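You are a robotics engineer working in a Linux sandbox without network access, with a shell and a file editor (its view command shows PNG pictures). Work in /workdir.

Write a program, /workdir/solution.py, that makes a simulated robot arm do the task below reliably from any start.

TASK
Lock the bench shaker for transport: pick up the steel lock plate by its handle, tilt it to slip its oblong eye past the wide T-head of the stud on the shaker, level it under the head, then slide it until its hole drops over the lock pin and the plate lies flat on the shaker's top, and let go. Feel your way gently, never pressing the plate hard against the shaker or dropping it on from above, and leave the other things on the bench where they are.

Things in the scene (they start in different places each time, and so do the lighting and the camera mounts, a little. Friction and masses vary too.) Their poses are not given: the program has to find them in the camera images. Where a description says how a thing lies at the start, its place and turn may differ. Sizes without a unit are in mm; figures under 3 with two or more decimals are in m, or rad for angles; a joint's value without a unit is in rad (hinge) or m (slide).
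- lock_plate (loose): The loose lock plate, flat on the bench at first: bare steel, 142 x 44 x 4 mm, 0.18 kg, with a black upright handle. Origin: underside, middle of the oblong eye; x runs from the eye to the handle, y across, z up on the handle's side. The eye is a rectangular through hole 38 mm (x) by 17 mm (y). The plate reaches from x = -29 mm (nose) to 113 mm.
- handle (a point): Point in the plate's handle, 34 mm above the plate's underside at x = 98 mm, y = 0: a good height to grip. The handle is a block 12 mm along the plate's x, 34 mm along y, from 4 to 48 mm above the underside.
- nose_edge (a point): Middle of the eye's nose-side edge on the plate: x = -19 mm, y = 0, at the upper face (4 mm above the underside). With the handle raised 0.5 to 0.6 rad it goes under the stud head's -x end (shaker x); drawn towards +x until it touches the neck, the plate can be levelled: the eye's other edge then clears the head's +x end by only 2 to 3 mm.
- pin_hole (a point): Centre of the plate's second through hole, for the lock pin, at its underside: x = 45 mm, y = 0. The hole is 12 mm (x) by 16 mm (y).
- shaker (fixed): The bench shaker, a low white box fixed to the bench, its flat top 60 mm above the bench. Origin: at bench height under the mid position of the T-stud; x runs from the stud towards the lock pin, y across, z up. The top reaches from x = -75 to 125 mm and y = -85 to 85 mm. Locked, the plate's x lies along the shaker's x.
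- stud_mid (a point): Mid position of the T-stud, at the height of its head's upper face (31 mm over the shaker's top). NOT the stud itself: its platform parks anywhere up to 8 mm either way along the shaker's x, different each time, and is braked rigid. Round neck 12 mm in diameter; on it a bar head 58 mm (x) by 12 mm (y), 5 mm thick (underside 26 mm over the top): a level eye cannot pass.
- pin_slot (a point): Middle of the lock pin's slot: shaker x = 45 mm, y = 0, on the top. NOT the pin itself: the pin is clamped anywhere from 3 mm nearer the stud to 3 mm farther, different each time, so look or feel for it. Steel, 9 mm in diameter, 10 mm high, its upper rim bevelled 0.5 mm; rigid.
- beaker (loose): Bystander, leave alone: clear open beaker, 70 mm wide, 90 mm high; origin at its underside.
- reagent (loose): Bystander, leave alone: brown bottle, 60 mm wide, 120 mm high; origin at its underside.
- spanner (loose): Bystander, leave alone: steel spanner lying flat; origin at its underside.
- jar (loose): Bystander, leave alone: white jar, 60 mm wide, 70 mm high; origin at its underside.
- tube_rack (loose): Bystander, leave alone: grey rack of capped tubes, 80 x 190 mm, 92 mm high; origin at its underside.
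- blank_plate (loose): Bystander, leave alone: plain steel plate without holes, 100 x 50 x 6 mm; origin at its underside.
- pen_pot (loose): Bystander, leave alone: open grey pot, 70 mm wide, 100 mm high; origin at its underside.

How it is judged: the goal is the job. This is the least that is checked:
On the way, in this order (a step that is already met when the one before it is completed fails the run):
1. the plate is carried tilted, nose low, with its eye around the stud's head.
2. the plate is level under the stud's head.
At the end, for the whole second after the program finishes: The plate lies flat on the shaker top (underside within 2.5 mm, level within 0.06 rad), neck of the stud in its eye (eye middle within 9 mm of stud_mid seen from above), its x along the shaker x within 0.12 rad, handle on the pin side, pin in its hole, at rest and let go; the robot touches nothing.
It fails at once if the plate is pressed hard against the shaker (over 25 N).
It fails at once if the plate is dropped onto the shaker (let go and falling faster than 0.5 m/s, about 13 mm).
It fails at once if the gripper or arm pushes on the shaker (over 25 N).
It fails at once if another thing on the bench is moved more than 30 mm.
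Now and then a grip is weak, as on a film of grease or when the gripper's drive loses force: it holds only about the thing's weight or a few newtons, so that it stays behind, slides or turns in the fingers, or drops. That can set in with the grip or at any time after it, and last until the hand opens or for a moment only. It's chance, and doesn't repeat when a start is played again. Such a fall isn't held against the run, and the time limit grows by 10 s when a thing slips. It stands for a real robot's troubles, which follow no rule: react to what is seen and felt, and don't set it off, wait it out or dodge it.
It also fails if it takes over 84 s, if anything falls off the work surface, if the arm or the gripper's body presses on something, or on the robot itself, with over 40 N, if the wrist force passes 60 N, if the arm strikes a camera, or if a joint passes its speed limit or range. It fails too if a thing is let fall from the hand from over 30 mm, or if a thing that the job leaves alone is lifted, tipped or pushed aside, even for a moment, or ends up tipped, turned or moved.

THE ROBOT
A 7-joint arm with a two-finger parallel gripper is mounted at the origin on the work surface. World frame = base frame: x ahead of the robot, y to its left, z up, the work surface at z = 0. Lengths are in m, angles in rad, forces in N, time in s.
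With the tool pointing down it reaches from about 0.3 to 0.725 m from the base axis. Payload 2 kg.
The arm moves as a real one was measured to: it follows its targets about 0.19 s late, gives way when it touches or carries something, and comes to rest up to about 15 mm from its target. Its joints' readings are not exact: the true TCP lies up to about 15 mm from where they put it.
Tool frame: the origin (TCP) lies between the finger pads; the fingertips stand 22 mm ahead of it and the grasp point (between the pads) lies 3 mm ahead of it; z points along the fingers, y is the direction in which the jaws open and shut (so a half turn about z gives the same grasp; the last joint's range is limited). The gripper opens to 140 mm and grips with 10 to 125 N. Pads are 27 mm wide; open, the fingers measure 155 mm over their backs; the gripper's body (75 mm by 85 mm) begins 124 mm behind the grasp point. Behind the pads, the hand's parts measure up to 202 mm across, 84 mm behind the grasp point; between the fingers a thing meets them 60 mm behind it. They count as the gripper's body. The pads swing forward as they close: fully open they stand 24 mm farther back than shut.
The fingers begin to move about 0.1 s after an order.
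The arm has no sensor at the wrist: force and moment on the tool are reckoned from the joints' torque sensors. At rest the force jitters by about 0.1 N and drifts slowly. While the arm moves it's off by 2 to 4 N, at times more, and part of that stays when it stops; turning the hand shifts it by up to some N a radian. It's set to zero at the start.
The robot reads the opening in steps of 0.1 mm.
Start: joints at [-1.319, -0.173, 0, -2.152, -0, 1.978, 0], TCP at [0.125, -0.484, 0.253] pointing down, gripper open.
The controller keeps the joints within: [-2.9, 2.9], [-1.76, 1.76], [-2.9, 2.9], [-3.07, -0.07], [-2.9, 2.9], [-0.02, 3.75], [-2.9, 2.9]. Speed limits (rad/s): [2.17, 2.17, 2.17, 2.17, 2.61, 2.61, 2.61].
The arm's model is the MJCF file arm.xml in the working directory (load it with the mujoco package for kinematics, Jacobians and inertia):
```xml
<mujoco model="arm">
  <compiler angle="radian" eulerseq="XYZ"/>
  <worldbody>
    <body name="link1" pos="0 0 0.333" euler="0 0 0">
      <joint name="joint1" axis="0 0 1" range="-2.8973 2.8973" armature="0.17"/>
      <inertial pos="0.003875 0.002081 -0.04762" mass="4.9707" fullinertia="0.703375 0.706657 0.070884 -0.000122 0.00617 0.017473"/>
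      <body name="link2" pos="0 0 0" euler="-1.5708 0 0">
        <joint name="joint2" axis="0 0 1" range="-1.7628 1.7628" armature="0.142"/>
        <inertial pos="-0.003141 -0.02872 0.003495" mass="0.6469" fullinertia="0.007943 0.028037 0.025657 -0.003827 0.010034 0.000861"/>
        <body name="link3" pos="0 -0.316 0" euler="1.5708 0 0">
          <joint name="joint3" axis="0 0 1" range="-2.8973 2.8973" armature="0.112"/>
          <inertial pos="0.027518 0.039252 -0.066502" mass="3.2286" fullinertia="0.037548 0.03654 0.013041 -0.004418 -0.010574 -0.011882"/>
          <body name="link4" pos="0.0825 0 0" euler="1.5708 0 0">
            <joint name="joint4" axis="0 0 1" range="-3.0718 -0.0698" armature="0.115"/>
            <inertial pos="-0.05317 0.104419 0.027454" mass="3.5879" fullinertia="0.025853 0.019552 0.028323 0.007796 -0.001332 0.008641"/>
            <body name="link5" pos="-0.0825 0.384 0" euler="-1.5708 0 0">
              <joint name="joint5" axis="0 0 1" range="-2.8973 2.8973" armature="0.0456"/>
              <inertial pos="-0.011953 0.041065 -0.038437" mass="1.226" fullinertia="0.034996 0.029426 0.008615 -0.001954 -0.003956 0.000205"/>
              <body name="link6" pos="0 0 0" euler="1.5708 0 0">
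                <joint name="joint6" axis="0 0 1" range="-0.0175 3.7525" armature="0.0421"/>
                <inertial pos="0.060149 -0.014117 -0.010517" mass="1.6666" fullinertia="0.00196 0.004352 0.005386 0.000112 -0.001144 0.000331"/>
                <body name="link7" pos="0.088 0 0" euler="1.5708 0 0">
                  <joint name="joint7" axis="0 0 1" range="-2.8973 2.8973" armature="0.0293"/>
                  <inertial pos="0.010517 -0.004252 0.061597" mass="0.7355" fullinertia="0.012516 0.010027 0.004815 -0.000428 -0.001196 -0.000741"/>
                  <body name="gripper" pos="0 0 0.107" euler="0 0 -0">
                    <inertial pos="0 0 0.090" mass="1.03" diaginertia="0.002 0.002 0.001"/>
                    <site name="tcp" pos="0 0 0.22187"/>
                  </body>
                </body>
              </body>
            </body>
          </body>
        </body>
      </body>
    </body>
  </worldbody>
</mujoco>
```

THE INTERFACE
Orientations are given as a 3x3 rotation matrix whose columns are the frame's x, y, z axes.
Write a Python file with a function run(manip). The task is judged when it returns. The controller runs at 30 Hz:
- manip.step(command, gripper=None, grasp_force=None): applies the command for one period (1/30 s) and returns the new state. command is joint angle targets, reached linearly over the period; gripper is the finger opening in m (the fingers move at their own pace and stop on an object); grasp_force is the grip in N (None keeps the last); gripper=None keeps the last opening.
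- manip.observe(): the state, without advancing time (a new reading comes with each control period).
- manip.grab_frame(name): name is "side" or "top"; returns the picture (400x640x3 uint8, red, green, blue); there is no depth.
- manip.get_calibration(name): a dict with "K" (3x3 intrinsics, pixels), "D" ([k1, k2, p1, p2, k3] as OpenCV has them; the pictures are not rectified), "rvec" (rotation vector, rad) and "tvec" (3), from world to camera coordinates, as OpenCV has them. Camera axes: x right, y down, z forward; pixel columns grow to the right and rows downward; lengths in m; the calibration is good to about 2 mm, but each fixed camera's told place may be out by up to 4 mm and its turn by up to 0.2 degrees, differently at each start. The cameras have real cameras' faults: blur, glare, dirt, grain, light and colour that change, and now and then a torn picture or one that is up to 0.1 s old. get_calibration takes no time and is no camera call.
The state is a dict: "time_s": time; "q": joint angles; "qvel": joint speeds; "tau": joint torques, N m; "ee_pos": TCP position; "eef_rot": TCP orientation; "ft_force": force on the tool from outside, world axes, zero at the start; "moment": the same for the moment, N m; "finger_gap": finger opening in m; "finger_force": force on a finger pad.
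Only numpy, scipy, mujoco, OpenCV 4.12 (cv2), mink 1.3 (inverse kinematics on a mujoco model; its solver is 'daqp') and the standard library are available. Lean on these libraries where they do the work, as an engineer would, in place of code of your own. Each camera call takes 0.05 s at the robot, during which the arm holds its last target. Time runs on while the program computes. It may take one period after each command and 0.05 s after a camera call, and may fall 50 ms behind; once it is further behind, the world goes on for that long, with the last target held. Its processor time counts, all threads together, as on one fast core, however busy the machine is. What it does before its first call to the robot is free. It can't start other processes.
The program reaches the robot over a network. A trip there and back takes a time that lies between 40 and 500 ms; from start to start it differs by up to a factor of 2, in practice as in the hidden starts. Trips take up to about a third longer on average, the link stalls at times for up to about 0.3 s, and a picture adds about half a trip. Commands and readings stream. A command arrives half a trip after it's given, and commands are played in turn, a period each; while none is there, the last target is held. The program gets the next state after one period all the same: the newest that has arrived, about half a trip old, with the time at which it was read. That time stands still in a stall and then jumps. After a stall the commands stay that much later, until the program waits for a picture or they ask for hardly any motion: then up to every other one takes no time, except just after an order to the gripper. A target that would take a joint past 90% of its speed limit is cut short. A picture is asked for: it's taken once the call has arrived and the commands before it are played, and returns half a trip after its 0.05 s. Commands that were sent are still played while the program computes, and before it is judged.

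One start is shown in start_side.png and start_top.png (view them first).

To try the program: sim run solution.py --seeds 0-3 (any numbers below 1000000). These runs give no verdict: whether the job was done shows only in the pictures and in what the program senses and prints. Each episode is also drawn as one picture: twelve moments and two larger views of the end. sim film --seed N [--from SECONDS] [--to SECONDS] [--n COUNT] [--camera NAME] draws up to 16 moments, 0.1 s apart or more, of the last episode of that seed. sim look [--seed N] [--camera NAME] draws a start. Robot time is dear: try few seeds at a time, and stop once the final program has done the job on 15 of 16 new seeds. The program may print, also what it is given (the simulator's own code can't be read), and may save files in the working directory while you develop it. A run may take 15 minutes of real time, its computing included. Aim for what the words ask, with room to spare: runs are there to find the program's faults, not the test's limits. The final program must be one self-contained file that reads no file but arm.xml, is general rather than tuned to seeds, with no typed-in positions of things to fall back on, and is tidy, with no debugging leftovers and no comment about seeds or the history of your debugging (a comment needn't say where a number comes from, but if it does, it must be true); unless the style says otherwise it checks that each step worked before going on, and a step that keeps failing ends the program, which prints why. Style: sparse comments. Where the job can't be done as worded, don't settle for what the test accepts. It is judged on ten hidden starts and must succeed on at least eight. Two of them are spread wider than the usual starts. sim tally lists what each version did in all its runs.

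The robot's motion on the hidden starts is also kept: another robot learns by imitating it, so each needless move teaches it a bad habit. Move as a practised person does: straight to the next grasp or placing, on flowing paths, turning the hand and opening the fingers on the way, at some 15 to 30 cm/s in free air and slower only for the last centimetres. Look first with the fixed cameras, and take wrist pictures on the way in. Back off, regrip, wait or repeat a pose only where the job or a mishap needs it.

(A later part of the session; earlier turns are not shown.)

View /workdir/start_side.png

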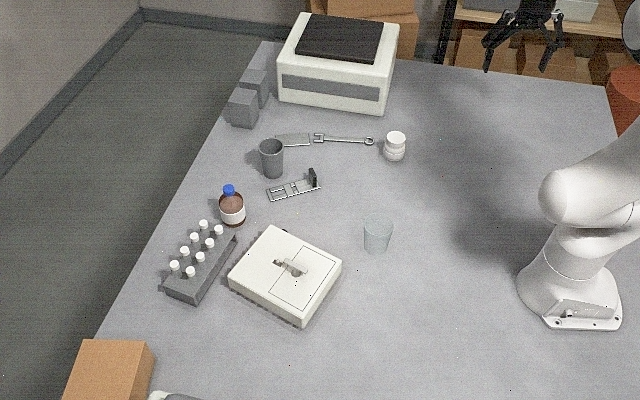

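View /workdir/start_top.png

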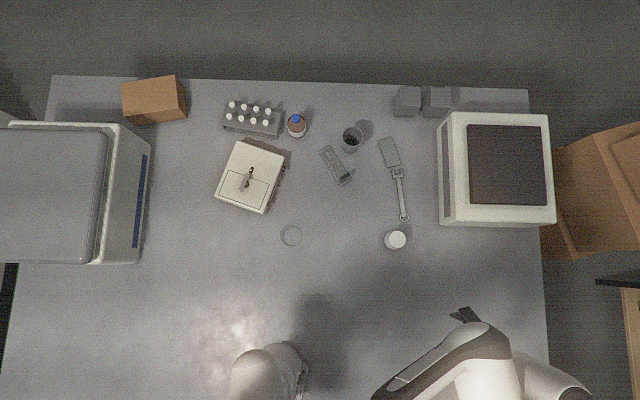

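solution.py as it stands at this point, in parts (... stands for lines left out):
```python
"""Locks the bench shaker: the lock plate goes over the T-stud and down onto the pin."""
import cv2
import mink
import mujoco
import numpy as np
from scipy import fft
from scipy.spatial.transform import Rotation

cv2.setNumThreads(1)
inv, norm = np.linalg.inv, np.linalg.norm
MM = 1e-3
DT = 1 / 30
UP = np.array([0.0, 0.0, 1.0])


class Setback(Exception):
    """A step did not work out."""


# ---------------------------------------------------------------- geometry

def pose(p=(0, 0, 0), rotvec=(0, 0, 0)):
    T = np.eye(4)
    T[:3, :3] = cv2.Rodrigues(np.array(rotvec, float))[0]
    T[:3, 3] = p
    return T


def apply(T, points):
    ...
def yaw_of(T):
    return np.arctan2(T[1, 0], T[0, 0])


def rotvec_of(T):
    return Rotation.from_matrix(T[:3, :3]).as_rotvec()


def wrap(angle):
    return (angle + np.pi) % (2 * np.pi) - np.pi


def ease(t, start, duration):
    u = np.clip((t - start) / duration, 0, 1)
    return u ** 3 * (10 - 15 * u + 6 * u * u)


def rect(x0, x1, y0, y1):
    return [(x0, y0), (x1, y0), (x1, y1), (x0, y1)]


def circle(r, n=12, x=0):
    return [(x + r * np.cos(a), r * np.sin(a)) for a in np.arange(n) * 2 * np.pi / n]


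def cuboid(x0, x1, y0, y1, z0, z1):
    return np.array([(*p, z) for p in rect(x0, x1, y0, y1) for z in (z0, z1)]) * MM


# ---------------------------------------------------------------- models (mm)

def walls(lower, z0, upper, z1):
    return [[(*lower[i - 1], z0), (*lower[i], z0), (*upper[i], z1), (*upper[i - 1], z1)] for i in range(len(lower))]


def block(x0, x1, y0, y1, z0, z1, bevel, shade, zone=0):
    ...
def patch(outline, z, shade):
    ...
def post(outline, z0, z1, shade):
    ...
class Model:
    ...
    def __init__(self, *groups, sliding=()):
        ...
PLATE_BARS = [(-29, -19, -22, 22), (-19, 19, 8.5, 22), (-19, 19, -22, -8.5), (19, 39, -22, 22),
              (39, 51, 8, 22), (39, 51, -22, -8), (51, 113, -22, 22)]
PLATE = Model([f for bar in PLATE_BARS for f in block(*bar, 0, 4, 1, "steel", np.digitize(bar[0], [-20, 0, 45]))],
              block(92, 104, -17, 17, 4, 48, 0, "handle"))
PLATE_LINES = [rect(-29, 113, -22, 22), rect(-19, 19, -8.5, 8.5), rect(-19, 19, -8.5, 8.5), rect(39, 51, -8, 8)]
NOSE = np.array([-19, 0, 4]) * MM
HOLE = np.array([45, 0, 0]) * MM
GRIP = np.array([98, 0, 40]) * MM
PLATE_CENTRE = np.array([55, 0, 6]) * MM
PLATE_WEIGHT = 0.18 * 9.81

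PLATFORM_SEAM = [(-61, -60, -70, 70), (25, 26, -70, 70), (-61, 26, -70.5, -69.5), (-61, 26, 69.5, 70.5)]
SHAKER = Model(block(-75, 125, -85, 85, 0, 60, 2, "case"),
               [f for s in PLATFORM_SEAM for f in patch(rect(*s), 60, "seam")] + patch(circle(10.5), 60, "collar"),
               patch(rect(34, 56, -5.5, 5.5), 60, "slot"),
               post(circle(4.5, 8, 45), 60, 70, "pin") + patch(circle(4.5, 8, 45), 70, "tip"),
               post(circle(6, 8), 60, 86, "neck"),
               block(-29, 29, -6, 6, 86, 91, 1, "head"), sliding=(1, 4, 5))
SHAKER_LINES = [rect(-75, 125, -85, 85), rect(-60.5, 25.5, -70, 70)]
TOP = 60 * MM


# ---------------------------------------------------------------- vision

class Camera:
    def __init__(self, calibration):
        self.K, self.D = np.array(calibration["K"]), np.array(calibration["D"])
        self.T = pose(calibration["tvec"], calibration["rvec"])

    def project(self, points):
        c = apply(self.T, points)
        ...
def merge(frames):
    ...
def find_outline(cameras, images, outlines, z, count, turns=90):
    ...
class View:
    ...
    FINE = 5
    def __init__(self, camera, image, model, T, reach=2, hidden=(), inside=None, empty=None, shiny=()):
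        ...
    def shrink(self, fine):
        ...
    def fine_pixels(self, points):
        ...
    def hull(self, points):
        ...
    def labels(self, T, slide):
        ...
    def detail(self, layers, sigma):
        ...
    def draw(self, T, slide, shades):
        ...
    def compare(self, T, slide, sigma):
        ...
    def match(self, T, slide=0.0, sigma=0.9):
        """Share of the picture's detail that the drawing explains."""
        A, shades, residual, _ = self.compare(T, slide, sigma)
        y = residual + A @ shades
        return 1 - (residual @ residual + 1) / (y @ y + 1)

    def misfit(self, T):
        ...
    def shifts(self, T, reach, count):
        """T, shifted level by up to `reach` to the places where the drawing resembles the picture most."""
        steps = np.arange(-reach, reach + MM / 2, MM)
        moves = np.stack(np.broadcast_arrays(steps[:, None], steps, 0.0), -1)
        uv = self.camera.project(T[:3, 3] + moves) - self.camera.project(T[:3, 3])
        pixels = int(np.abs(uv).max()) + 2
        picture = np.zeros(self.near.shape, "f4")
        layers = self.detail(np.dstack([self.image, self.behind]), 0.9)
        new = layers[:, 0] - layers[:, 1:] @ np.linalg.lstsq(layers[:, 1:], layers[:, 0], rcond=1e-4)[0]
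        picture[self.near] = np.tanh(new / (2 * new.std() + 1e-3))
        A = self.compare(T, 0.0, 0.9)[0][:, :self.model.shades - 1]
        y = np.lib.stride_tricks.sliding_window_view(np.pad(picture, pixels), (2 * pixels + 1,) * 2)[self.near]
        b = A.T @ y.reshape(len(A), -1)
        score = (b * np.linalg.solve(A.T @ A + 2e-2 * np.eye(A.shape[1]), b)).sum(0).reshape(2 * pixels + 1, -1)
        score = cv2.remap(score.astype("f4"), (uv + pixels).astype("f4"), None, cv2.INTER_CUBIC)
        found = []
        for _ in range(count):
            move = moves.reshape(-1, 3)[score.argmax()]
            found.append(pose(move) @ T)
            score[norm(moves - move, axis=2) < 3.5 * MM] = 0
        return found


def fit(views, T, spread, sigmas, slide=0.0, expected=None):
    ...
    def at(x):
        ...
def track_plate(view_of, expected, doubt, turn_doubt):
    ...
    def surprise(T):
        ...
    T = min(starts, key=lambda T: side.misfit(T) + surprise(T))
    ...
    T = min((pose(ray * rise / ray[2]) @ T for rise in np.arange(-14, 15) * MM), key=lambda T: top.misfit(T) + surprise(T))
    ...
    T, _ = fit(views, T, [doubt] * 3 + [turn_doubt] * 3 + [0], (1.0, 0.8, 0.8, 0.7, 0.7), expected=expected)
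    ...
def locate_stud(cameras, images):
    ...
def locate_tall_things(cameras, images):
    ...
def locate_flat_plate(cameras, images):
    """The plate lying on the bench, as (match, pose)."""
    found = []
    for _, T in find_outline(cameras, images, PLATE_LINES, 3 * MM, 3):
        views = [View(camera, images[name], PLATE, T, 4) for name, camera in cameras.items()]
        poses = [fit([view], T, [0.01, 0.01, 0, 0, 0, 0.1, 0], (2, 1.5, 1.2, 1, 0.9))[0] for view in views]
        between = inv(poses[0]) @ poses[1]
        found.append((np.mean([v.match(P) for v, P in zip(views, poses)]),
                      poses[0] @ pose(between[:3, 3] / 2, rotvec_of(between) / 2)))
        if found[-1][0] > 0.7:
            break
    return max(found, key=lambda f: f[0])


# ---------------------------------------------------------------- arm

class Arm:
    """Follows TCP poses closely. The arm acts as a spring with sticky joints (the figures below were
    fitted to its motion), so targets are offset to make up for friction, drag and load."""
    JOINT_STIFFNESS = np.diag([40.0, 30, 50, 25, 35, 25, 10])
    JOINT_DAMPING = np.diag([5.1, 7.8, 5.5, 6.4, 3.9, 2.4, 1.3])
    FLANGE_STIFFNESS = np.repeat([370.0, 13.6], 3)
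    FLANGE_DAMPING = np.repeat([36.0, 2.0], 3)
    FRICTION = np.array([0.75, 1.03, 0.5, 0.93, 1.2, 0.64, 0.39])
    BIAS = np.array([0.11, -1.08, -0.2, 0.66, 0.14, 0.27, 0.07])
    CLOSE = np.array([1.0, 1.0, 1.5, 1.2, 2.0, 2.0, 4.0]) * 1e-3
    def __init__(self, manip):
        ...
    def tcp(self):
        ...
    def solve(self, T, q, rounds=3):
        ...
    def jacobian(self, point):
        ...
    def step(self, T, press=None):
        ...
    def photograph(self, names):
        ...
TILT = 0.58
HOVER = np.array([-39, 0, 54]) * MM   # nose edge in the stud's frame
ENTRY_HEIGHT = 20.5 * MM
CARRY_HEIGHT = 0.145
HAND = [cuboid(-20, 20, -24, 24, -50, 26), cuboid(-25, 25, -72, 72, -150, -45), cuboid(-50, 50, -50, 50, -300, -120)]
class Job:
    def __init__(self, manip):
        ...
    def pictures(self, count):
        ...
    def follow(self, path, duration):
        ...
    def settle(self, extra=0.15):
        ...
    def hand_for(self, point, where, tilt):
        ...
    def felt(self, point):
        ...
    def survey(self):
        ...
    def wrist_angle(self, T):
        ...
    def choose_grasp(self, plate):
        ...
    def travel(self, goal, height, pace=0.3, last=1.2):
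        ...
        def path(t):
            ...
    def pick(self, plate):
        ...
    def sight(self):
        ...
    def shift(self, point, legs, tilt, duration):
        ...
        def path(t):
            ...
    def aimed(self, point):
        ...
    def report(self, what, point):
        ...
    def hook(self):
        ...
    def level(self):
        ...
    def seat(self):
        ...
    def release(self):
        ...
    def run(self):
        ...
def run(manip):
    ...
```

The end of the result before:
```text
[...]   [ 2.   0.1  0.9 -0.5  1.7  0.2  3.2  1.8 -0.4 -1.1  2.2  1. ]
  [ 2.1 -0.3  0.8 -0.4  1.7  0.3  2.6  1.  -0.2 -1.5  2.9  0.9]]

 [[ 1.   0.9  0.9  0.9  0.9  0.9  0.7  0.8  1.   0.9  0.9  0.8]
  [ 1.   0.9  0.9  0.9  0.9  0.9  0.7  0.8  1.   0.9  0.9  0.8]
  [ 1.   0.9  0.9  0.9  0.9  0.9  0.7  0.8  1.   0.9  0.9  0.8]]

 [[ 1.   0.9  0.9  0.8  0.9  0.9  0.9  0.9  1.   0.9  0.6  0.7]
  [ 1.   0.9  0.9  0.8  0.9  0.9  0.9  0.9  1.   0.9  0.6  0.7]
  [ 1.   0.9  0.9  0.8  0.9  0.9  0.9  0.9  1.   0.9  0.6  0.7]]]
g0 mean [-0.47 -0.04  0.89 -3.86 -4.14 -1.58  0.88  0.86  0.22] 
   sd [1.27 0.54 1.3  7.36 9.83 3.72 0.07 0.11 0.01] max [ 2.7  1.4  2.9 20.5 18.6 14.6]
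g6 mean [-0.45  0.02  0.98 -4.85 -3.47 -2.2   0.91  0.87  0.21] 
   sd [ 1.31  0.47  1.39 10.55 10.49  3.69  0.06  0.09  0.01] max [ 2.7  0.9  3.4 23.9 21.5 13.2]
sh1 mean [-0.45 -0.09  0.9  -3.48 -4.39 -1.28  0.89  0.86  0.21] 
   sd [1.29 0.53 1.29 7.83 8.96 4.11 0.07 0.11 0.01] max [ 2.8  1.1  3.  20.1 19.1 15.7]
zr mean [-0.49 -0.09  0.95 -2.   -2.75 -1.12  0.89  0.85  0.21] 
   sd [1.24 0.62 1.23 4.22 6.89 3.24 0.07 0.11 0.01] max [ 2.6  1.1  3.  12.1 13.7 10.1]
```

```bash
cd /workdir; cp solution.py dev/v1.py; python - <<'E'
s=open('solution.py').read()
s=s.replace('''    """A step did not work out."""
''','''    """A step did not work out."""


class Lost(Setback):
    """The plate is no longer in the hand."""
''')
s=s.replace('''def ease(t, start, duration):
    u = np.clip((t - start) / duration, 0, 1)
    return u ** 3 * (10 - 15 * u + 6 * u * u)
''','''def ease(t, start, duration):
    """From 0 to 1: a smooth start and stop, with a steady pace between them on long moves."""
    ramp = min(duration / 2, 0.7)

    def run_up(s):
        u = np.clip(s / ramp, 0, 1)
        return ramp * (u ** 3 - u ** 4 / 2) + max(s - ramp, 0)

    return (run_up(t - start) - run_up(t - start - duration + ramp)) / (duration - ramp)
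''')
s=s.replace('''# ---------------------------------------------------------------- models''','''def cylinder(r, z0, z1):
    return np.array([(*p, z) for p in circle(r) for z in (z0, z1)]) * MM


# ---------------------------------------------------------------- models''')
s=s.replace('''GRIP = np.array([98, 0, 40]) * MM
''','''FAR_EDGE = np.array([19, 0, 0]) * MM
''').replace('''PLATE_WEIGHT = 0.18 * 9.81
''','''PLATE_CORNERS = cuboid(-29, 113, -22, 22, 0, 0)
PLATE_WEIGHT = 0.18 * 9.81
''').replace('''TOP = 60 * MM
''','''TOP = 60 * MM
HEAD = [cuboid(-29, 29, -6, 6, 31, 31), cuboid(-29, 29, -6, 6, 26, 31)]

HAND = [cuboid(-17, 17, -18, 18, -50, 25), np.r_[cuboid(-18, 18, -41, 41, -57, -57), cuboid(-18, 18, -65, 65, -150, -135)],
        cylinder(45, -215, -121), cylinder(51, -300, -215)]
''')
s=s.replace('''        """Share of the picture's detail that the drawing explains."""
        A, shades, residual, _ = self.compare(T, slide, sigma)
        y = residual + A @ shades
        return 1 - (residual @ residual + 1) / (y @ y + 1)
''','''        """Share of the picture's new detail that the drawing explains."""
        residual, new = self.compare(T, slide, sigma)[2], self.news(sigma)
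        return 1 - (residual @ residual + 1) / (new @ new + 1)

    def news(self, sigma):
        """Detail that the background does not explain."""
        layers = self.detail(np.dstack([self.image, self.behind]), sigma)
        y, A = layers[:, 0], layers[:, 1:]
        return y - A @ np.linalg.solve(A.T @ A + 2e-3 * np.eye(A.shape[1]), A.T @ y)
''').replace('''        layers = self.detail(np.dstack([self.image, self.behind]), 0.9)
        new = layers[:, 0] - layers[:, 1:] @ np.linalg.lstsq(layers[:, 1:], layers[:, 0], rcond=1e-4)[0]
''','''        new = self.news(0.9)
''')
s=s[:s.index('# ---------------------------------------------------------------- arm')]
s+='''def locate_fallen_plate(cameras, images, view_of):
    """The plate lying handle up at any slant, as (match, pose)."""
    ends = np.array([[-10, 0, 3], [90, 0, 3]]) * MM
    level = 0.04
    sights = []
    for name, camera in cameras.items():
        outlines = find_outline({name: camera}, images, PLATE_LINES, level, 8)
        sights.append([(score, inv(camera.T)[:3, 3], apply(T, ends * [1, 1, 0]) + level * UP) for score, T in outlines])
    starts = []
    for (score_a, eye_a, ends_a), (score_b, eye_b, ends_b) in itertools.product(*sights):
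        (nose, miss_nose), (tail, miss_tail) = (meet(eye_a, a, eye_b, b) for a, b in zip(ends_a, ends_b))
        along = tail - nose
        if max(miss_nose, miss_tail) < 12 * MM and -0.02 < min(nose[2], tail[2]) and max(nose[2], tail[2]) < 0.16:
            T = pose(rotvec=np.arctan2(along[1], along[0]) * UP) @ pose(rotvec=(0, -np.arcsin(along[2] / norm(along)), 0))
            T[:3, 3] = (nose + tail) / 2 - apply(T, ends.mean(0))
            starts.append((score_a + score_b, T))

    def refine(T, sigmas):
        T, _ = fit([view_of(name, T, 3) for name in cameras], T, [0.008] * 3 + [0.2, 0.1, 0.1, 0], sigmas)
        return np.mean([view_of(name, T, 2).match(T) for name in cameras]), T

    found = [(0.0, None)]
    for _, T in sorted(starts, key=lambda s: -s[0])[:3]:
        for roll in (0, 0.45, -0.45):
            found.append(refine(T @ pose(rotvec=(roll, 0, 0)), (2.2, 1.8, 1.5, 1.2, 1.0)))
    match, T = max(found, key=lambda f: f[0])
    return (match, T) if T is None else refine(T, (1.2, 1.0, 0.9, 0.8))


def meet(eye_a, through_a, eye_b, through_b):
    """Where two lines of sight pass each other, and how far apart."""
    a, b = through_a - eye_a, through_b - eye_b
    s, t = np.linalg.lstsq(np.c_[a, -b], eye_b - eye_a, rcond=None)[0]
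    p, q = eye_a + s * a, eye_b + t * b
    return (p + q) / 2, norm(p - q)


def paint_out(camera, image, T):
    """The picture without the plate at T."""
    mask = np.zeros(image.shape, "u1")
    for part in (cuboid(-36, 120, -29, 29, 0, 4), cuboid(85, 111, -24, 24, 0, 52)):
        cv2.fillConvexPoly(mask, cv2.convexHull(np.rint(camera.project(apply(T, part))).astype("i4")), 1)
    return np.where(mask, cv2.inpaint(image.clip(0, 255).astype("u1"), mask, 3, cv2.INPAINT_TELEA), image)


# ---------------------------------------------------------------- arm

class Arm:
    """Follows TCP poses closely. The arm acts as a spring with sticky joints, so its targets are offset
    for friction, drag and load. The figures were fitted to its motion and to camera views of it."""
    JOINT_STIFFNESS = np.diag([40.0, 30, 50, 25, 35, 25, 10])
    JOINT_DAMPING = np.diag([5.1, 7.8, 5.5, 6.4, 3.9, 2.4, 1.3])
    FLANGE_STIFFNESS = np.repeat([370.0, 13.6], 3)
    FLANGE_DAMPING = np.repeat([36.0, 2.0], 3)
    FRICTION = np.array([0.75, 1.03, 0.5, 0.93, 1.2, 0.64, 0.39])
    BIAS = np.array([0.11, -1.08, -0.2, 0.66, 0.14, 0.27, 0.07])
    READING_OFFSET = np.array([7.0, -9, 5, -11, 18, 1, -6]) * 1e-3
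    CLOSE_ENOUGH = np.array([1.0, 1.0, 1.5, 1.2, 2.0, 2.0, 4.0]) * 1e-3

    def __init__(self, manip):
        self.manip = manip
        self.model = mujoco.MjModel.from_xml_path("arm.xml")
        self.model.jnt_range += (0.08, -0.08)
        self.config, self.sensed = mink.Configuration(self.model), mink.Configuration(self.model)
        self.limits = [mink.ConfigurationLimit(self.model, gain=0.2)]
        self.reach = mink.FrameTask("tcp", "site", 1.0, 0.3)
        self.posture = mink.PostureTask(self.model, [0, 0, 0.02, 0, 0.003, 0, 0])
        self.posture.set_target(np.zeros(7))
        self.state = manip.observe()
        self.q, self.speed = self.state["q"] + self.READING_OFFSET, np.zeros(7)
        self.target = self.previous = self.tcp
        self.history = [self.q]
        self.heading = np.zeros(7)
        self.lag = 0.2
        self.opening = None
        self.load = None

    @property
    def tcp(self):
        self.sensed.update(self.state["q"] + self.READING_OFFSET)
        return self.sensed.get_transform_frame_to_world("tcp", "site").as_matrix()

    def solve(self, T, q, damping=1e-3):
        self.config.update(q)
        self.reach.set_target(mink.SE3.from_matrix(T))
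        for _ in range(3):
            move = mink.solve_ik(self.config, [self.reach, self.posture], 1.0, "daqp", damping, limits=self.limits)
            self.config.integrate_inplace(move, 1.0)
        return self.config.q.copy()

    def jacobian(self, point):
        J = np.zeros((6, 7))
        mujoco.mj_jac(self.model, self.config.data, J[:3], J[3:], np.array(point), self.model.body("gripper").id)
        return J

    def step(self, T, contact=None):
        """One period towards T. `contact` is (point, axes): the point is held back along these axes."""
        q = self.solve(T, self.q)
        speed = (q - self.q) / DT
        data = self.config.data
        J = self.jacobian(data.body("gripper").xpos)
        stiffness = self.JOINT_STIFFNESS + (J.T * self.FLANGE_STIFFNESS) @ J
        damping = self.JOINT_DAMPING + (J.T * self.FLANGE_DAMPING) @ J
        torque = np.zeros(7)
        mujoco.mj_makeM(self.model, data)
        mujoco.mj_mulM(self.model, data, torque, np.clip((speed - self.speed) / DT, -3, 3))
        torque += damping @ speed + self.BIAS
        if self.load is not None:
            torque += self.jacobian(apply(T, self.load))[2] * PLATE_WEIGHT

        error = self.history[-min(round(self.lag / DT), len(self.history))] - self.state["q"] - self.READING_OFFSET
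        if contact is not None:
            point, axes = contact
            J = self.jacobian(point)[:3]
            give = np.linalg.solve(stiffness, J.T @ axes.T)
            error = error - give @ np.linalg.solve(axes @ J @ give, axes @ J @ error)
        self.heading += 0.5 * (np.clip(speed / 0.005 + error / self.CLOSE_ENOUGH, -1, 1) - self.heading)
        torque += self.FRICTION * self.heading

        self.q, self.speed, self.previous, self.target = q, speed, self.target, T
        self.history.append(q)
        command = q - self.READING_OFFSET + np.linalg.solve(stiffness, torque)
        self.state = self.manip.step(np.clip(command, *(self.model.jnt_range + (-0.05, 0.05)).T), self.opening, GRIP_FORCE)

    def brake(self):
        move = inv(self.previous) @ self.target
        for share in np.linspace(0.85, 0, 7):
            self.step(self.target @ part_of(move, share))

    def photograph(self, names):
        """Pictures from the named cameras. The time they take tells the link's delay."""
        frames, times = [], []
        for name in names:
            frames.append(self.manip.grab_frame(name))
            self.state = self.manip.observe()
            times.append(self.state["time_s"])
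        if len(names) > 4:
            self.lag = float(np.clip((np.median(np.diff(times)) - 0.05) / 1.5 + 0.07, 0.1, 0.75))
        self.history += [self.q] * 25
        return frames


# ---------------------------------------------------------------- the job

# Places of the plate's nose edge are given in the stud's frame: at the stud's foot, x towards the pin.
TILT = 0.56
HOVER = np.array([-39, 0, 45]) * MM
ENTRY_HEIGHT = 19 * MM
CORNER = np.array([-6, 0, 26]) * MM     # where the neck meets the head
PRESS = np.array([8, 0, 8]) * MM        # aimed past the corner: some 3 N each way
CLEAR_HEIGHT = 0.14
GRIP_FORCE = 100.0
HANDLE_WIDTH = 12 * MM
LAST_START = 66.0


class Job:
    def __init__(self, manip):
        self.arm = Arm(manip)
        self.cameras = {name: Camera(manip.get_calibration(name)) for name in ("side", "top")}
        self.stud = self.stud_offset = self.tall_things = self.empty = self.home = None
        self.held = None        # TCP in the plate's frame
        self.holding = False
        self.weakened = False
        self.free_force = None  # force reading with nothing touched

    # ---- seeing

    def pictures(self, count):
        names = list(self.cameras)
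        frames = self.arm.photograph(names * count)
        return {name: merge(frames[i::len(names)]) for i, name in enumerate(names)}

    def viewer(self, images, hidden):
        def view_of(name, T, reach):
            return View(self.cameras[name], images[name], PLATE, T, reach, hidden, empty=self.empty[name],
                        shiny=[apply(self.stud, part) for part in HEAD])
        return view_of

    def survey(self):
        for _ in range(3):
            images = self.pictures(3)
            try:
                self.stud, self.stud_offset = locate_stud(self.cameras, images)
            except Setback as trouble:
                print(trouble)
                continue
            match, self.home = locate_flat_plate(self.cameras, images)
            if match > 0.4:
                self.tall_things = locate_tall_things(self.cameras, images)
                self.empty = {name: paint_out(camera, images[name], self.home) for name, camera in self.cameras.items()}
                return self.home
        raise Setback("cannot find the shaker and the plate")

    def sight(self):
        """Measures how the plate sits in the hand, against the stud."""
        for count in (1, 3):
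            images = self.pictures(count)
            tcp = self.arm.tcp
            self.check_grip(True)
            view_of = self.viewer(images, [apply(tcp, part) for part in HAND])
            T, (side, top) = track_plate(view_of, tcp @ inv(self.held), 4 * MM, 0.012)
            print("DBG sight", round(self.arm.state["time_s"], 1), round(side.match(T), 2), round(top.match(T), 2), np.round(1e3 * (apply(inv(self.stud) @ T, NOSE) - self.felt(NOSE)), 1), np.round(rotvec_of(self.held @ inv(tcp) @ T), 3))
            if side.match(T) > 0.5 and top.match(T) > 0.3:
                break
        if side.match(T) < 0.35:
            raise Setback("the plate does not sit in the hand as it should")
        self.held = inv(T) @ tcp

    def looks_locked(self, expected):
        view_of = self.viewer(self.pictures(1), [apply(self.arm.tcp, part) for part in HAND] + [apply(self.stud, HEAD[1])])
        T, (side, top) = track_plate(view_of, expected, 2 * MM, 0.02)
        print("DBG final", round(side.match(T), 2), round(top.match(T), 2), np.round(1e3 * apply(inv(self.stud) @ T, HOLE), 1), np.round(rotvec_of(inv(self.stud) @ T), 3), self.stud_offset)
        return side.match(T) > 0.35 and self.is_locked(T)

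    def is_locked(self, plate):
        T = inv(self.stud) @ plate
        off = apply(T, HOLE) - HOLE + (self.stud_offset, 0, 0)
        return np.all(np.abs(off) < np.array([8, 5, 5]) * MM) and np.all(np.abs(rotvec_of(T)) < (0.12, 0.07, 0.12))

    def look_for_plate(self):
        """Draws the arm back out of both cameras' way and finds the plate."""
        bearing = np.arctan2(self.stud[1, 3], self.stud[0, 3]) + 0.15
        wrist = np.clip(wrist_angle(self.arm.target), -2.5, 2.5)
        self.holding, self.arm.load = False, None
        self.travel(pose(rotvec=bearing * UP) @ pose((0.33, 0, 0.26), -wrist * UP) @ pose(rotvec=(np.pi, 0, 0)))
        self.hold(0.2)
        for _ in range(2):
            images = self.pictures(3)
            match, plate = locate_fallen_plate(self.cameras, images, self.viewer(images, []))
            print("DBG fallen", match, plate is not None and (np.round(1e3 * (inv(self.stud) @ plate)[:3, 3]), np.round(rotvec_of(inv(self.stud) @ plate), 2)))
            if match > 0.4:
                return plate
        raise Setback("cannot find the plate lying handle up")

    # ---- feeling

    def felt(self, point):
        """Where a point of the held plate is, in the stud's frame."""
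        return apply(inv(self.stud) @ self.arm.tcp @ inv(self.held), point)

    def aimed(self, point):
        return apply(inv(self.stud) @ self.arm.target @ inv(self.held), point)

    def threading(self):
        """Whether the held plate is "free" of the stud, "hooked" on its head or "under" it."""
        T = inv(self.stud) @ self.arm.tcp @ inv(self.held)
        nose, far = apply(T, [NOSE, FAR_EDGE])
        neck = apply(inv(T), (0, 0, nose[2]))
        if nose[2] > 30 * MM or abs(neck[0]) > 22 * MM or abs(neck[1]) > 9 * MM:
            return "free"
        return "hooked" if far[2] > 26 * MM else "under"

    def check_grip(self, firm):
        state = self.arm.state
        if state["finger_gap"] < 4 * MM:
            raise Lost("the plate is not between the fingers")
        self.weakened |= state["finger_force"] < 0.4 * GRIP_FORCE
        if firm and self.weakened:
            raise Setback("the grip has weakened")

    # ---- moving

    def step(self, T, contact=None, firm=False):
        self.arm.step(T, contact)
        if self.holding:
            self.check_grip(firm)
        if self.free_force is not None and norm(self.arm.state["ft_force"] - self.free_force) > 15:
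            self.free_force = None
            raise Setback("met too much force")

    def follow(self, path, duration, **watch):
        for t in np.arange(1, np.ceil(duration / DT) + 1) * DT:
            self.step(path(t), **watch)

    def hold(self, duration, **watch):
        self.follow(lambda t: self.arm.target, duration, **watch)

    def settle(self, **watch):
        """Holds until fresh readings show the arm at rest."""
        self.hold(self.arm.lag, **watch)
        for _ in range(30):
            before = self.arm.state["time_s"]
            self.step(self.arm.target, **watch)
            if self.arm.state["time_s"] > before and np.abs(self.arm.state["qvel"]).max() < 0.015:
                break

    def hand_for(self, point, where, tilt):
        """TCP pose that puts a point of the held plate at `where` in the stud's frame."""
        return self.stud @ pose(where, (0, -tilt, 0)) @ pose(-point) @ self.held

    def travel(self, goal, **watch):
        """One flowing move: up until clear of the things on the bench, across while turning, and down."""
        start = self.arm.target
        corners = apply(inv(self.held), PLATE_CORNERS) if self.holding else np.array([[0, 0, 22 * MM]])

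        def bottom(T):
            return apply(T, corners)[:, 2].min()

        across = goal[:3, 3] - start[:3, 3]
        swing = np.arctan2(goal[1, 3], goal[0, 3]) - np.arctan2(start[1, 3], start[0, 3])
        turn = (swing - wrist_angle(goal) + wrist_angle(start)) * UP
        lean = rotvec_of(goal @ inv(pose(rotvec=turn) @ start))
        rise, drop = (max(CLEAR_HEIGHT - bottom(T), 0) for T in (start, goal))
        t_rise, t_drop = 0.4 + 2.2 * np.sqrt(rise), 0.55 + 2.5 * np.sqrt(drop)
        t_across = 0.7 + max(norm(across[:2]) / 0.29, norm(turn) / 1.3, norm(lean) / 0.55, 0.2)
        t0 = 0.55 * t_rise * (rise > 0)
        t1 = t0 + t_across - 0.45 * t_drop

        def path(t):
            u = ease(t, t0, t_across)
            T = pose(rotvec=lean * u) @ pose(rotvec=turn * u) @ start
            T[:3, 3] = start[:3, 3] + across * u
            T[2, 3] += (bottom(start) + rise * ease(t, 0, t_rise) + (bottom(goal) + drop - bottom(start) - rise) * u
                        - drop * ease(t, t1, t_drop) - bottom(T))
            return T

        self.follow(path, t1 + t_drop if drop else t0 + t_across, **watch)

    def glide(self, goal, duration, **watch):
        start = self.arm.target
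        self.follow(lambda t: start @ part_of(inv(start) @ goal, ease(t, 0, duration)), duration, **watch)

    def steer(self, point, where, tilt, timing, **watch):
        """Takes a point of the plate to `where`. `timing` gives (start, duration) for x, y, z and the turn."""
        start = inv(self.stud) @ self.arm.target @ inv(self.held)
        origin, turn = apply(start, point), rotvec_of(start @ pose(rotvec=(0, tilt, 0)))

        def path(t):
            u = np.array([ease(t, *span) for span in timing])
            return (self.stud @ pose(origin + (where - origin) * u[:3], turn * (1 - u[3]))
                    @ pose(rotvec=(0, -tilt, 0)) @ pose(-point) @ self.held)

        self.follow(path, max(map(sum, timing)), **watch)

    # ---- the steps

    def choose_grasp(self, plate):
        """Sets how the handle is held (across its broad faces) and returns the opening for the way in."""
        spots = [np.abs(apply(inv(plate), (*c, 0))[:2] - (0.098, 0)) for c in self.tall_things]
        crowded = any(norm(np.maximum(p - (0.06, 0.02), 0)) < 0.048 and norm(p) > 0.05 for p in spots)
        options = []
        for turn in (np.pi / 2, -np.pi / 2):
            self.held = pose((98 * MM, 0, (49 if crowded else 43) * MM), turn * UP) @ pose(rotvec=(np.pi, 0, 0))
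            pick, place = wrist_angle(plate @ self.held), wrist_angle(self.stud @ self.held)
            q = np.array([0.3, 0.4, 0, -1.7, 0, 2.1, place])
            for tilt in np.linspace(0, TILT, 12):
                q = self.arm.solve(self.hand_for(NOSE, HOVER * [1, 0, 0.4], tilt), q, 1e-4)
            strain = 15 * max(abs(pick) - 2.65, 0) + 60 * max(abs(q[6]) - 2.7, 0)
            options.append((abs(pick - q[6]) + 0.5 * abs(pick - self.arm.q[6]) + strain, turn, self.held))
        self.held = min(options)[2]
        return HANDLE_WIDTH + (24 if crowded else 42) * MM

    def approach(self, plate):
        self.arm.opening = self.choose_grasp(plate)
        grasp = plate @ self.held
        if plate[2, 2] > 0.97:
            self.travel(grasp)
        else:
            self.travel(grasp @ pose(-40 * MM * UP))
            self.glide(grasp, 0.8)

    def move_fingers(self, opening, duration, goal):
        start, pose_now = self.arm.opening, self.arm.target
        for t in np.arange(1, np.ceil(duration / DT) + 1) * DT:
            self.arm.opening = start + (opening - start) * min(t / duration, 1)
            self.step(pose_now @ part_of(inv(pose_now) @ goal, ease(t, 0, duration)))

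    def grip(self):
        self.move_fingers(0.0, 0.45, self.arm.target)
        for _ in range(45):
            self.step(self.arm.target)
            if self.arm.state["finger_force"] > 0.8 * GRIP_FORCE or self.arm.state["finger_gap"] < 2 * MM:
                break
        self.holding, self.weakened = True, False
        self.arm.load = apply(inv(self.held), PLATE_CENTRE)
        self.check_grip(True)
        print("DBG grip", round(self.arm.state["time_s"], 1), self.arm.state["finger_gap"], self.held[2, 3], round(self.arm.q[6], 2))

    def let_go(self):
        self.holding, self.arm.load, self.free_force = False, None, None
        self.arm.opening = HANDLE_WIDTH
        self.move_fingers(HANDLE_WIDTH + 24 * MM, 0.45, self.arm.tcp)

    def draw(self, tilt, timing):
        """Draws the nose edge to the neck and up under the head. True if both stop it."""
        self.steer(NOSE, CORNER + PRESS, tilt, timing)
        self.settle()
        short = (CORNER + PRESS - self.felt(NOSE))[[0, 2]]
        print("DBG draw", round(self.arm.state["time_s"], 1), np.round(self.felt(NOSE) * 1e3, 1), round(self.arm.q[6], 2))
        return np.all(short > 3 * MM) and np.all(short < 17 * MM)

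    def back_off(self):
        self.steer(NOSE, HOVER * [1, 1, 0] + ENTRY_HEIGHT * UP, TILT, [(0.2, 0.9), (0, 0.6), (0, 0.5), (0, 0.6)])
        self.steer(NOSE, HOVER, TILT, [(0, 0.7)] * 4)

    def hook(self):
        """From above the head: the eye goes down around its end, then the nose is drawn in under it."""
        for aside in (0, 0, 2.5 * MM, -2.5 * MM):
            self.hold(0.3, firm=True)
            self.sight()
            self.free_force = self.arm.state["ft_force"]
            entry = np.array([HOVER[0], aside, ENTRY_HEIGHT])
            self.steer(NOSE, entry, TILT, [(0, 0.5), (0, 0.5), (0.2, 0.95), (0, 0.5)])
            if self.draw(TILT, [(0, 1.2), (0.5, 0.7), (0.85, 0.6), (0, 0.5)]):
                return
            print("The eye missed the head; trying again.")
            self.back_off()
        raise Setback("the eye does not go over the head")

    def level(self):
        """Lowers the handle while the nose edge stays pressed into the corner."""
        contact = apply(self.stud, CORNER), self.stud[:3, [0, 2]].T
        self.steer(NOSE, CORNER + PRESS, 0, [(0, 2.2)] * 4, contact=contact)
        self.settle(contact=contact)
        print("DBG level", round(self.arm.state["time_s"], 1), np.round(self.felt(NOSE) * 1e3, 1), np.round(self.felt(FAR_EDGE) * 1e3, 1))
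        if abs(self.felt(FAR_EDGE)[2] + 4 * MM - self.felt(NOSE)[2]) > 2 * MM:
            raise Setback("the plate does not come level")

    def seat(self):
        """From the corner: lays the plate on the pin and slides it until the hole drops over."""
        self.held = pose((self.felt(NOSE) - CORNER) * [1, 0, 1]) @ self.held
        slot = HOLE[0] - self.stud_offset
        where = np.array([min(self.felt(HOLE)[0] - MM, slot + 7 * MM), 0, 3.5 * MM])
        contact = apply(self.stud, where), UP[None]
        self.steer(HOLE, where, 0, [(0.15, 0.7), (0, 0.5), (0, 1.0), (0, 0.5)], firm=True)
        start, t = where[0], 0.0
        while t < self.arm.lag or self.felt(HOLE)[2] > 7 * MM:
            t += DT
            where[0] = start - 0.1 * ease(t, 0, 10.7) * 0.9
            if where[0] < slot - 18 * MM:
                raise Setback("the hole does not find the pin")
            self.step(self.hand_for(HOLE, where, 0), contact, firm=True)
        print("DBG drop", round(self.arm.state["time_s"], 1), np.round(self.felt(HOLE) * 1e3, 1), round(where[0] * 1e3, 1), round(slot * 1e3, 1))
        self.steer(HOLE, np.array([self.felt(HOLE)[0], 0, -5 * MM]), 0, [(0, 0.5)] * 4, firm=True)
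        self.settle(firm=True)
        print("DBG down", round(self.arm.state["time_s"], 1), np.round(self.felt(HOLE) * 1e3, 1))
        if self.felt(HOLE)[2] > 5.5 * MM:
            raise Setback("the plate does not go down over the pin")

    def lock(self):
        """Carries on from wherever the plate was gripped."""
        threading = self.threading()
        if threading == "free":
            self.travel(self.hand_for(NOSE, HOVER, TILT), firm=True)
            self.hook()
        else:
            tilt = TILT if threading == "hooked" else 0
            self.free_force = self.arm.state["ft_force"]
            where = np.array([min(self.felt(NOSE)[0], -12 * MM), 0, ENTRY_HEIGHT])
            self.steer(NOSE, where, tilt, [(0.3, 1.0), (0.3, 1.0), (0, 0.9), (0.2, 1.4)])
            if not self.draw(tilt, [(0, 1.0), (0, 0.5), (0.6, 0.6), (0, 0.5)]):
                raise Setback("the nose does not meet the neck and the head")
        if threading != "under":
            self.level()
        self.seat()

    def put_down(self):
        """Rests the plate and opens the hand around its handle, for a fresh grip."""
        self.free_force = None
        if self.threading() == "hooked":
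            self.back_off()
        plate = self.arm.target @ inv(self.held)
        if self.threading() == "under":
            rest = self.hand_for(NOSE, np.array([min(self.felt(NOSE)[0], -8 * MM), 0, 10 * MM]), 0)
        else:
            beside_stud = self.stud @ pose((-self.stud_offset - 10 * MM, -50 * MM, 0))
            rest = min(self.home, beside_stud, key=lambda T: norm((T - plate)[:2, 3])) @ self.held
            above = pose(min(20 * MM, max(self.arm.target[2, 3] - rest[2, 3], 0)) * UP) @ rest
            if norm((rest - self.arm.target)[:2, 3]) > 20 * MM:
                self.travel(pose(20 * MM * UP) @ rest)
            else:
                self.glide(above, 0.3 + 2.5 * np.sqrt(abs(self.arm.target[2, 3] - above[2, 3])))
        self.glide(pose(-3 * MM * UP) @ rest, 0.8)
        self.settle()
        self.let_go()
        self.glide(rest, 0.3)

    def attempt(self):
        """True once the plate is locked. Otherwise the open hand ends up around the handle again."""
        try:
            self.grip()
            self.lock()
            plate = self.arm.tcp @ inv(self.held)
            self.let_go()
            self.glide(pose(0.07 * UP) @ self.arm.target, 0.9)
            self.hold(0.1)
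            if self.looks_locked(plate):
                return True
        except Setback as trouble:
            print(f"Setback: {trouble}.", "DBG", self.arm.state["time_s"])
            self.arm.brake()
            if not isinstance(trouble, Lost):
                try:
                    self.put_down()
                    return False
                except Lost as loss:
                    print(f"Setback: {loss}.", "DBG", self.arm.state["time_s"])
                    self.arm.brake()
        self.free_force = None
        plate = self.look_for_plate()
        if self.is_locked(plate):
            return True
        self.approach(plate)
        return False

    def run(self):
        self.approach(self.survey())
        for _ in range(5):
            if self.attempt():
                return
            if self.arm.state["time_s"] > LAST_START:
                break
        raise Setback("the plate is still not locked after several tries")


def wrist_angle(T):
    """The last joint's angle for a pose with the tool near upright."""
    return wrap(np.arctan2(T[1, 3], T[0, 3]) - yaw_of(T))


def run(manip):
    try:
        Job(manip).run()
        print("The shaker is locked.")
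    except Setback as trouble:
        print(f"Giving up: {trouble}.")
'''
s=s.replace('import cv2\n','import itertools\n\nimport cv2\n',1)
s=s.replace('def wrap(angle)','''def part_of(move, share):
    return pose(move[:3, 3] * share, rotvec_of(move) * share)


def wrap(angle)''')
s=s.replace("poses[0] @ pose(between[:3, 3] / 2, rotvec_of(between) / 2)","poses[0] @ part_of(inv(poses[0]) @ poses[1], 0.5)").replace("        between = inv(poses[0]) @ poses[1]\n","")
open('solution.py','w').write(s)
E
cat > dev/kin.py <<'E'
import sys; sys.path.insert(0,'.')
from solution import *
from multiprocessing import Pool
np.set_printoptions(precision=2,suppress=True,linewidth=170)
class Fake:
    def __init__(s): s.s=dict(q=np.array([-1.319,-.173,0,-2.152,0,1.978,0]),qvel=np.zeros(7),time_s=0,finger_gap=.008,finger_force=100,ft_force=np.zeros(3)); s.L=[]
    def observe(s): return s.s
    def get_calibration(s,n): return dict(K=np.eye(3),D=np.zeros(5),rvec=np.zeros(3),tvec=np.zeros(3))
    def step(s,c,g,f):
        a=s.job.arm; s.s=dict(s.s,q=a.q-a.READING_OFFSET,time_s=s.s['time_s']+DT)
        E=inv(a.target)@a.config.get_transform_frame_to_world('tcp','site').as_matrix()
        s.L.append(np.r_[a.q,norm(E[:3,3])*1e3,norm(rotvec_of(E))*1e3]); return s.s
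def one(n):
    r=np.random.default_rng(n); f=Fake(); j=Job(f); f.job=j
    S=(r.uniform(.47,.59),r.uniform(.08,.22),r.uniform(-.55,.45)); j.stud=pose((*S[:2],.06),S[2]*UP); j.tall_things=[]
    rad,az=r.uniform(.42,.715),r.uniform(-.75,-.1); P=pose((rad*np.cos(az),rad*np.sin(az),0),r.uniform(-np.pi,np.pi)*UP)@pose((-.098,0,0))
    j.approach(P); n0=len(f.L); j.holding=True; j.travel(j.hand_for(NOSE,HOVER,TILT)); j.hold(.3); n1=len(f.L)
    j.steer(NOSE,np.array([-.039,0,.019]),TILT,[(0,1)]*4); j.steer(NOSE,CORNER+PRESS,TILT,[(0,1.2)]*4); j.steer(NOSE,CORNER+PRESS,0,[(0,2.2)]*4)
    L=np.array(f.L); v=abs(np.diff(L[:,:7],axis=0))*30
    return np.r_[n,S,L[n0-1,[2,6]],L[n1:,6].max(),L[n1:,4].min(),L[n1:,5].max(),abs(L[n1:,2]).max(),(v/[2.17,2.17,2.17,2.17,2.61,2.61,2.61]).max(),v[n1:].max(),L[n0-1,7:],L[n1:,7:].max(0),L[:,7].max(),n1/30]
R=np.array(Pool(4).map(one,range(200)))
print('n Sx Sy Syaw q3pick q7pick q7max q5min q6max q3max vrel vins pickerr(2) inserr(2) maxerr T')
print(np.median(R,0)); print(R.max(0))
for c in(10,11,13,15): print(R[np.argsort(-R[:,c])[:5]])
E
python dev/kin.py
```

```text
n Sx Sy Syaw q3pick q7pick q7max q5min q6max q3max vrel vins pickerr(2) inserr(2) maxerr T
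[99.5   0.54  0.16 -0.04 -0.    0.45 -0.2  -0.7   2.88  0.    0.45  0.67  0.    0.    0.02  0.23  0.03  7.2 ]
[199.     0.59   0.22   0.44   0.     2.79   2.82   0.     3.04   0.8    0.88   1.36   0.     0.     6.29  53.92   6.29   8.9 ]
[[191.     0.59   0.19  -0.45  -0.     0.03   2.82  -0.62   2.59   0.8    0.88   1.36   0.     0.     6.29  53.92   6.29   6.7 ]
 [192.     0.55   0.16  -0.54   0.    -2.64  -0.02  -0.8    2.51   0.     0.86   0.65   0.     0.     0.02   0.16   0.02   7.87]
 [ 86.     0.54   0.1    0.07  -0.    -0.78   2.01  -0.37   3.01   0.01   0.82   0.59   0.     0.     0.03   0.26   0.04   6.5 ]
 [ 85.     0.48   0.15  -0.09  -0.    -0.45   2.62  -0.75   2.86   0.01   0.81   0.72   0.     0.     0.04   0.31   0.05   7.2 ]
 [134.     0.59   0.15  -0.01  -0.    -0.85   2.33  -0.58   2.92   0.     0.81   0.68   0.     0.     0.03   0.26   0.03   7.  ]]
[[191.     0.59   0.19  -0.45  -0.     0.03   2.82  -0.62   2.59   0.8    0.88   1.36   0.     0.     6.29  53.92   6.29   6.7 ]
 [ 25.     0.49   0.08  -0.33  -0.    -0.39  -0.35  -0.81   2.78   0.01   0.32   0.74   0.     0.     0.03   0.26   0.04   6.3 ]
 [ 65.     0.48   0.15  -0.18  -0.    -2.3   -0.37  -0.81   2.79   0.01   0.7    0.74   0.     0.     0.03   0.27   0.04   7.47]
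 [ 32.     0.49   0.16  -0.17  -0.     1.44  -0.36  -0.81   2.78   0.01   0.4    0.74   0.     0.     0.03   0.26   0.03   7.87]
 [127.     0.48   0.11  -0.25  -0.    -2.65  -0.38  -0.8    2.8    0.01   0.66   0.74   0.     0.     0.04   0.27   0.05   8.  ]]
[[ 97.     0.55   0.14  -0.03  -0.    -0.61   2.41  -0.64   2.92   0.     0.73   0.6    0.     0.     0.03   0.3    0.03   7.2 ]
 [175.     0.54   0.15  -0.48   0.    -1.09  -0.08  -0.82   2.57   0.     0.33   0.68   0.     0.     0.02   0.18   0.03   6.7 ]
 [139.     0.52   0.16  -0.41   0.     0.89  -0.12  -0.83   2.61   0.     0.35   0.7    0.     0.     0.02   0.19   0.02   7.23]
 [ 52.     0.54   0.16  -0.03   0.     1.38  -0.66  -0.68   2.9    0.     0.41   0.64   0.     0.     0.03   0.29   0.03   7.73]
 [  0.     0.55   0.12  -0.51   0.     1.9   -0.12  -0.82   2.6    0.     0.48   0.69   0.     0.     0.02   0.19   0.02   7.87]]
[[191.     0.59   0.19  -0.45  -0.     0.03   2.82  -0.62   2.59   0.8    0.88   1.36   0.     0.     6.29  53.92   6.29   6.7 ]
 [ 53.     0.47   0.18  -0.22  -0.    -0.16   2.82  -0.78   2.74   0.2    0.71   0.74   0.     0.     1.24   8.24   1.24   7.3 ]
 [173.     0.48   0.15  -0.27  -0.     0.2    2.82  -0.78   2.75   0.17   0.79   0.74   0.     0.     1.03   6.91   1.03   6.63]
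 [111.     0.49   0.1   -0.04  -0.     0.63  -0.79  -0.61   2.95   0.02   0.43   0.6    0.     0.     0.05   0.36   0.05   7.57]
 [ 11.     0.49   0.15   0.05   0.     1.37  -0.79  -0.61   2.96   0.02   0.53   0.6    0.     0.     0.04   0.36   0.04   7.6 ]]
```

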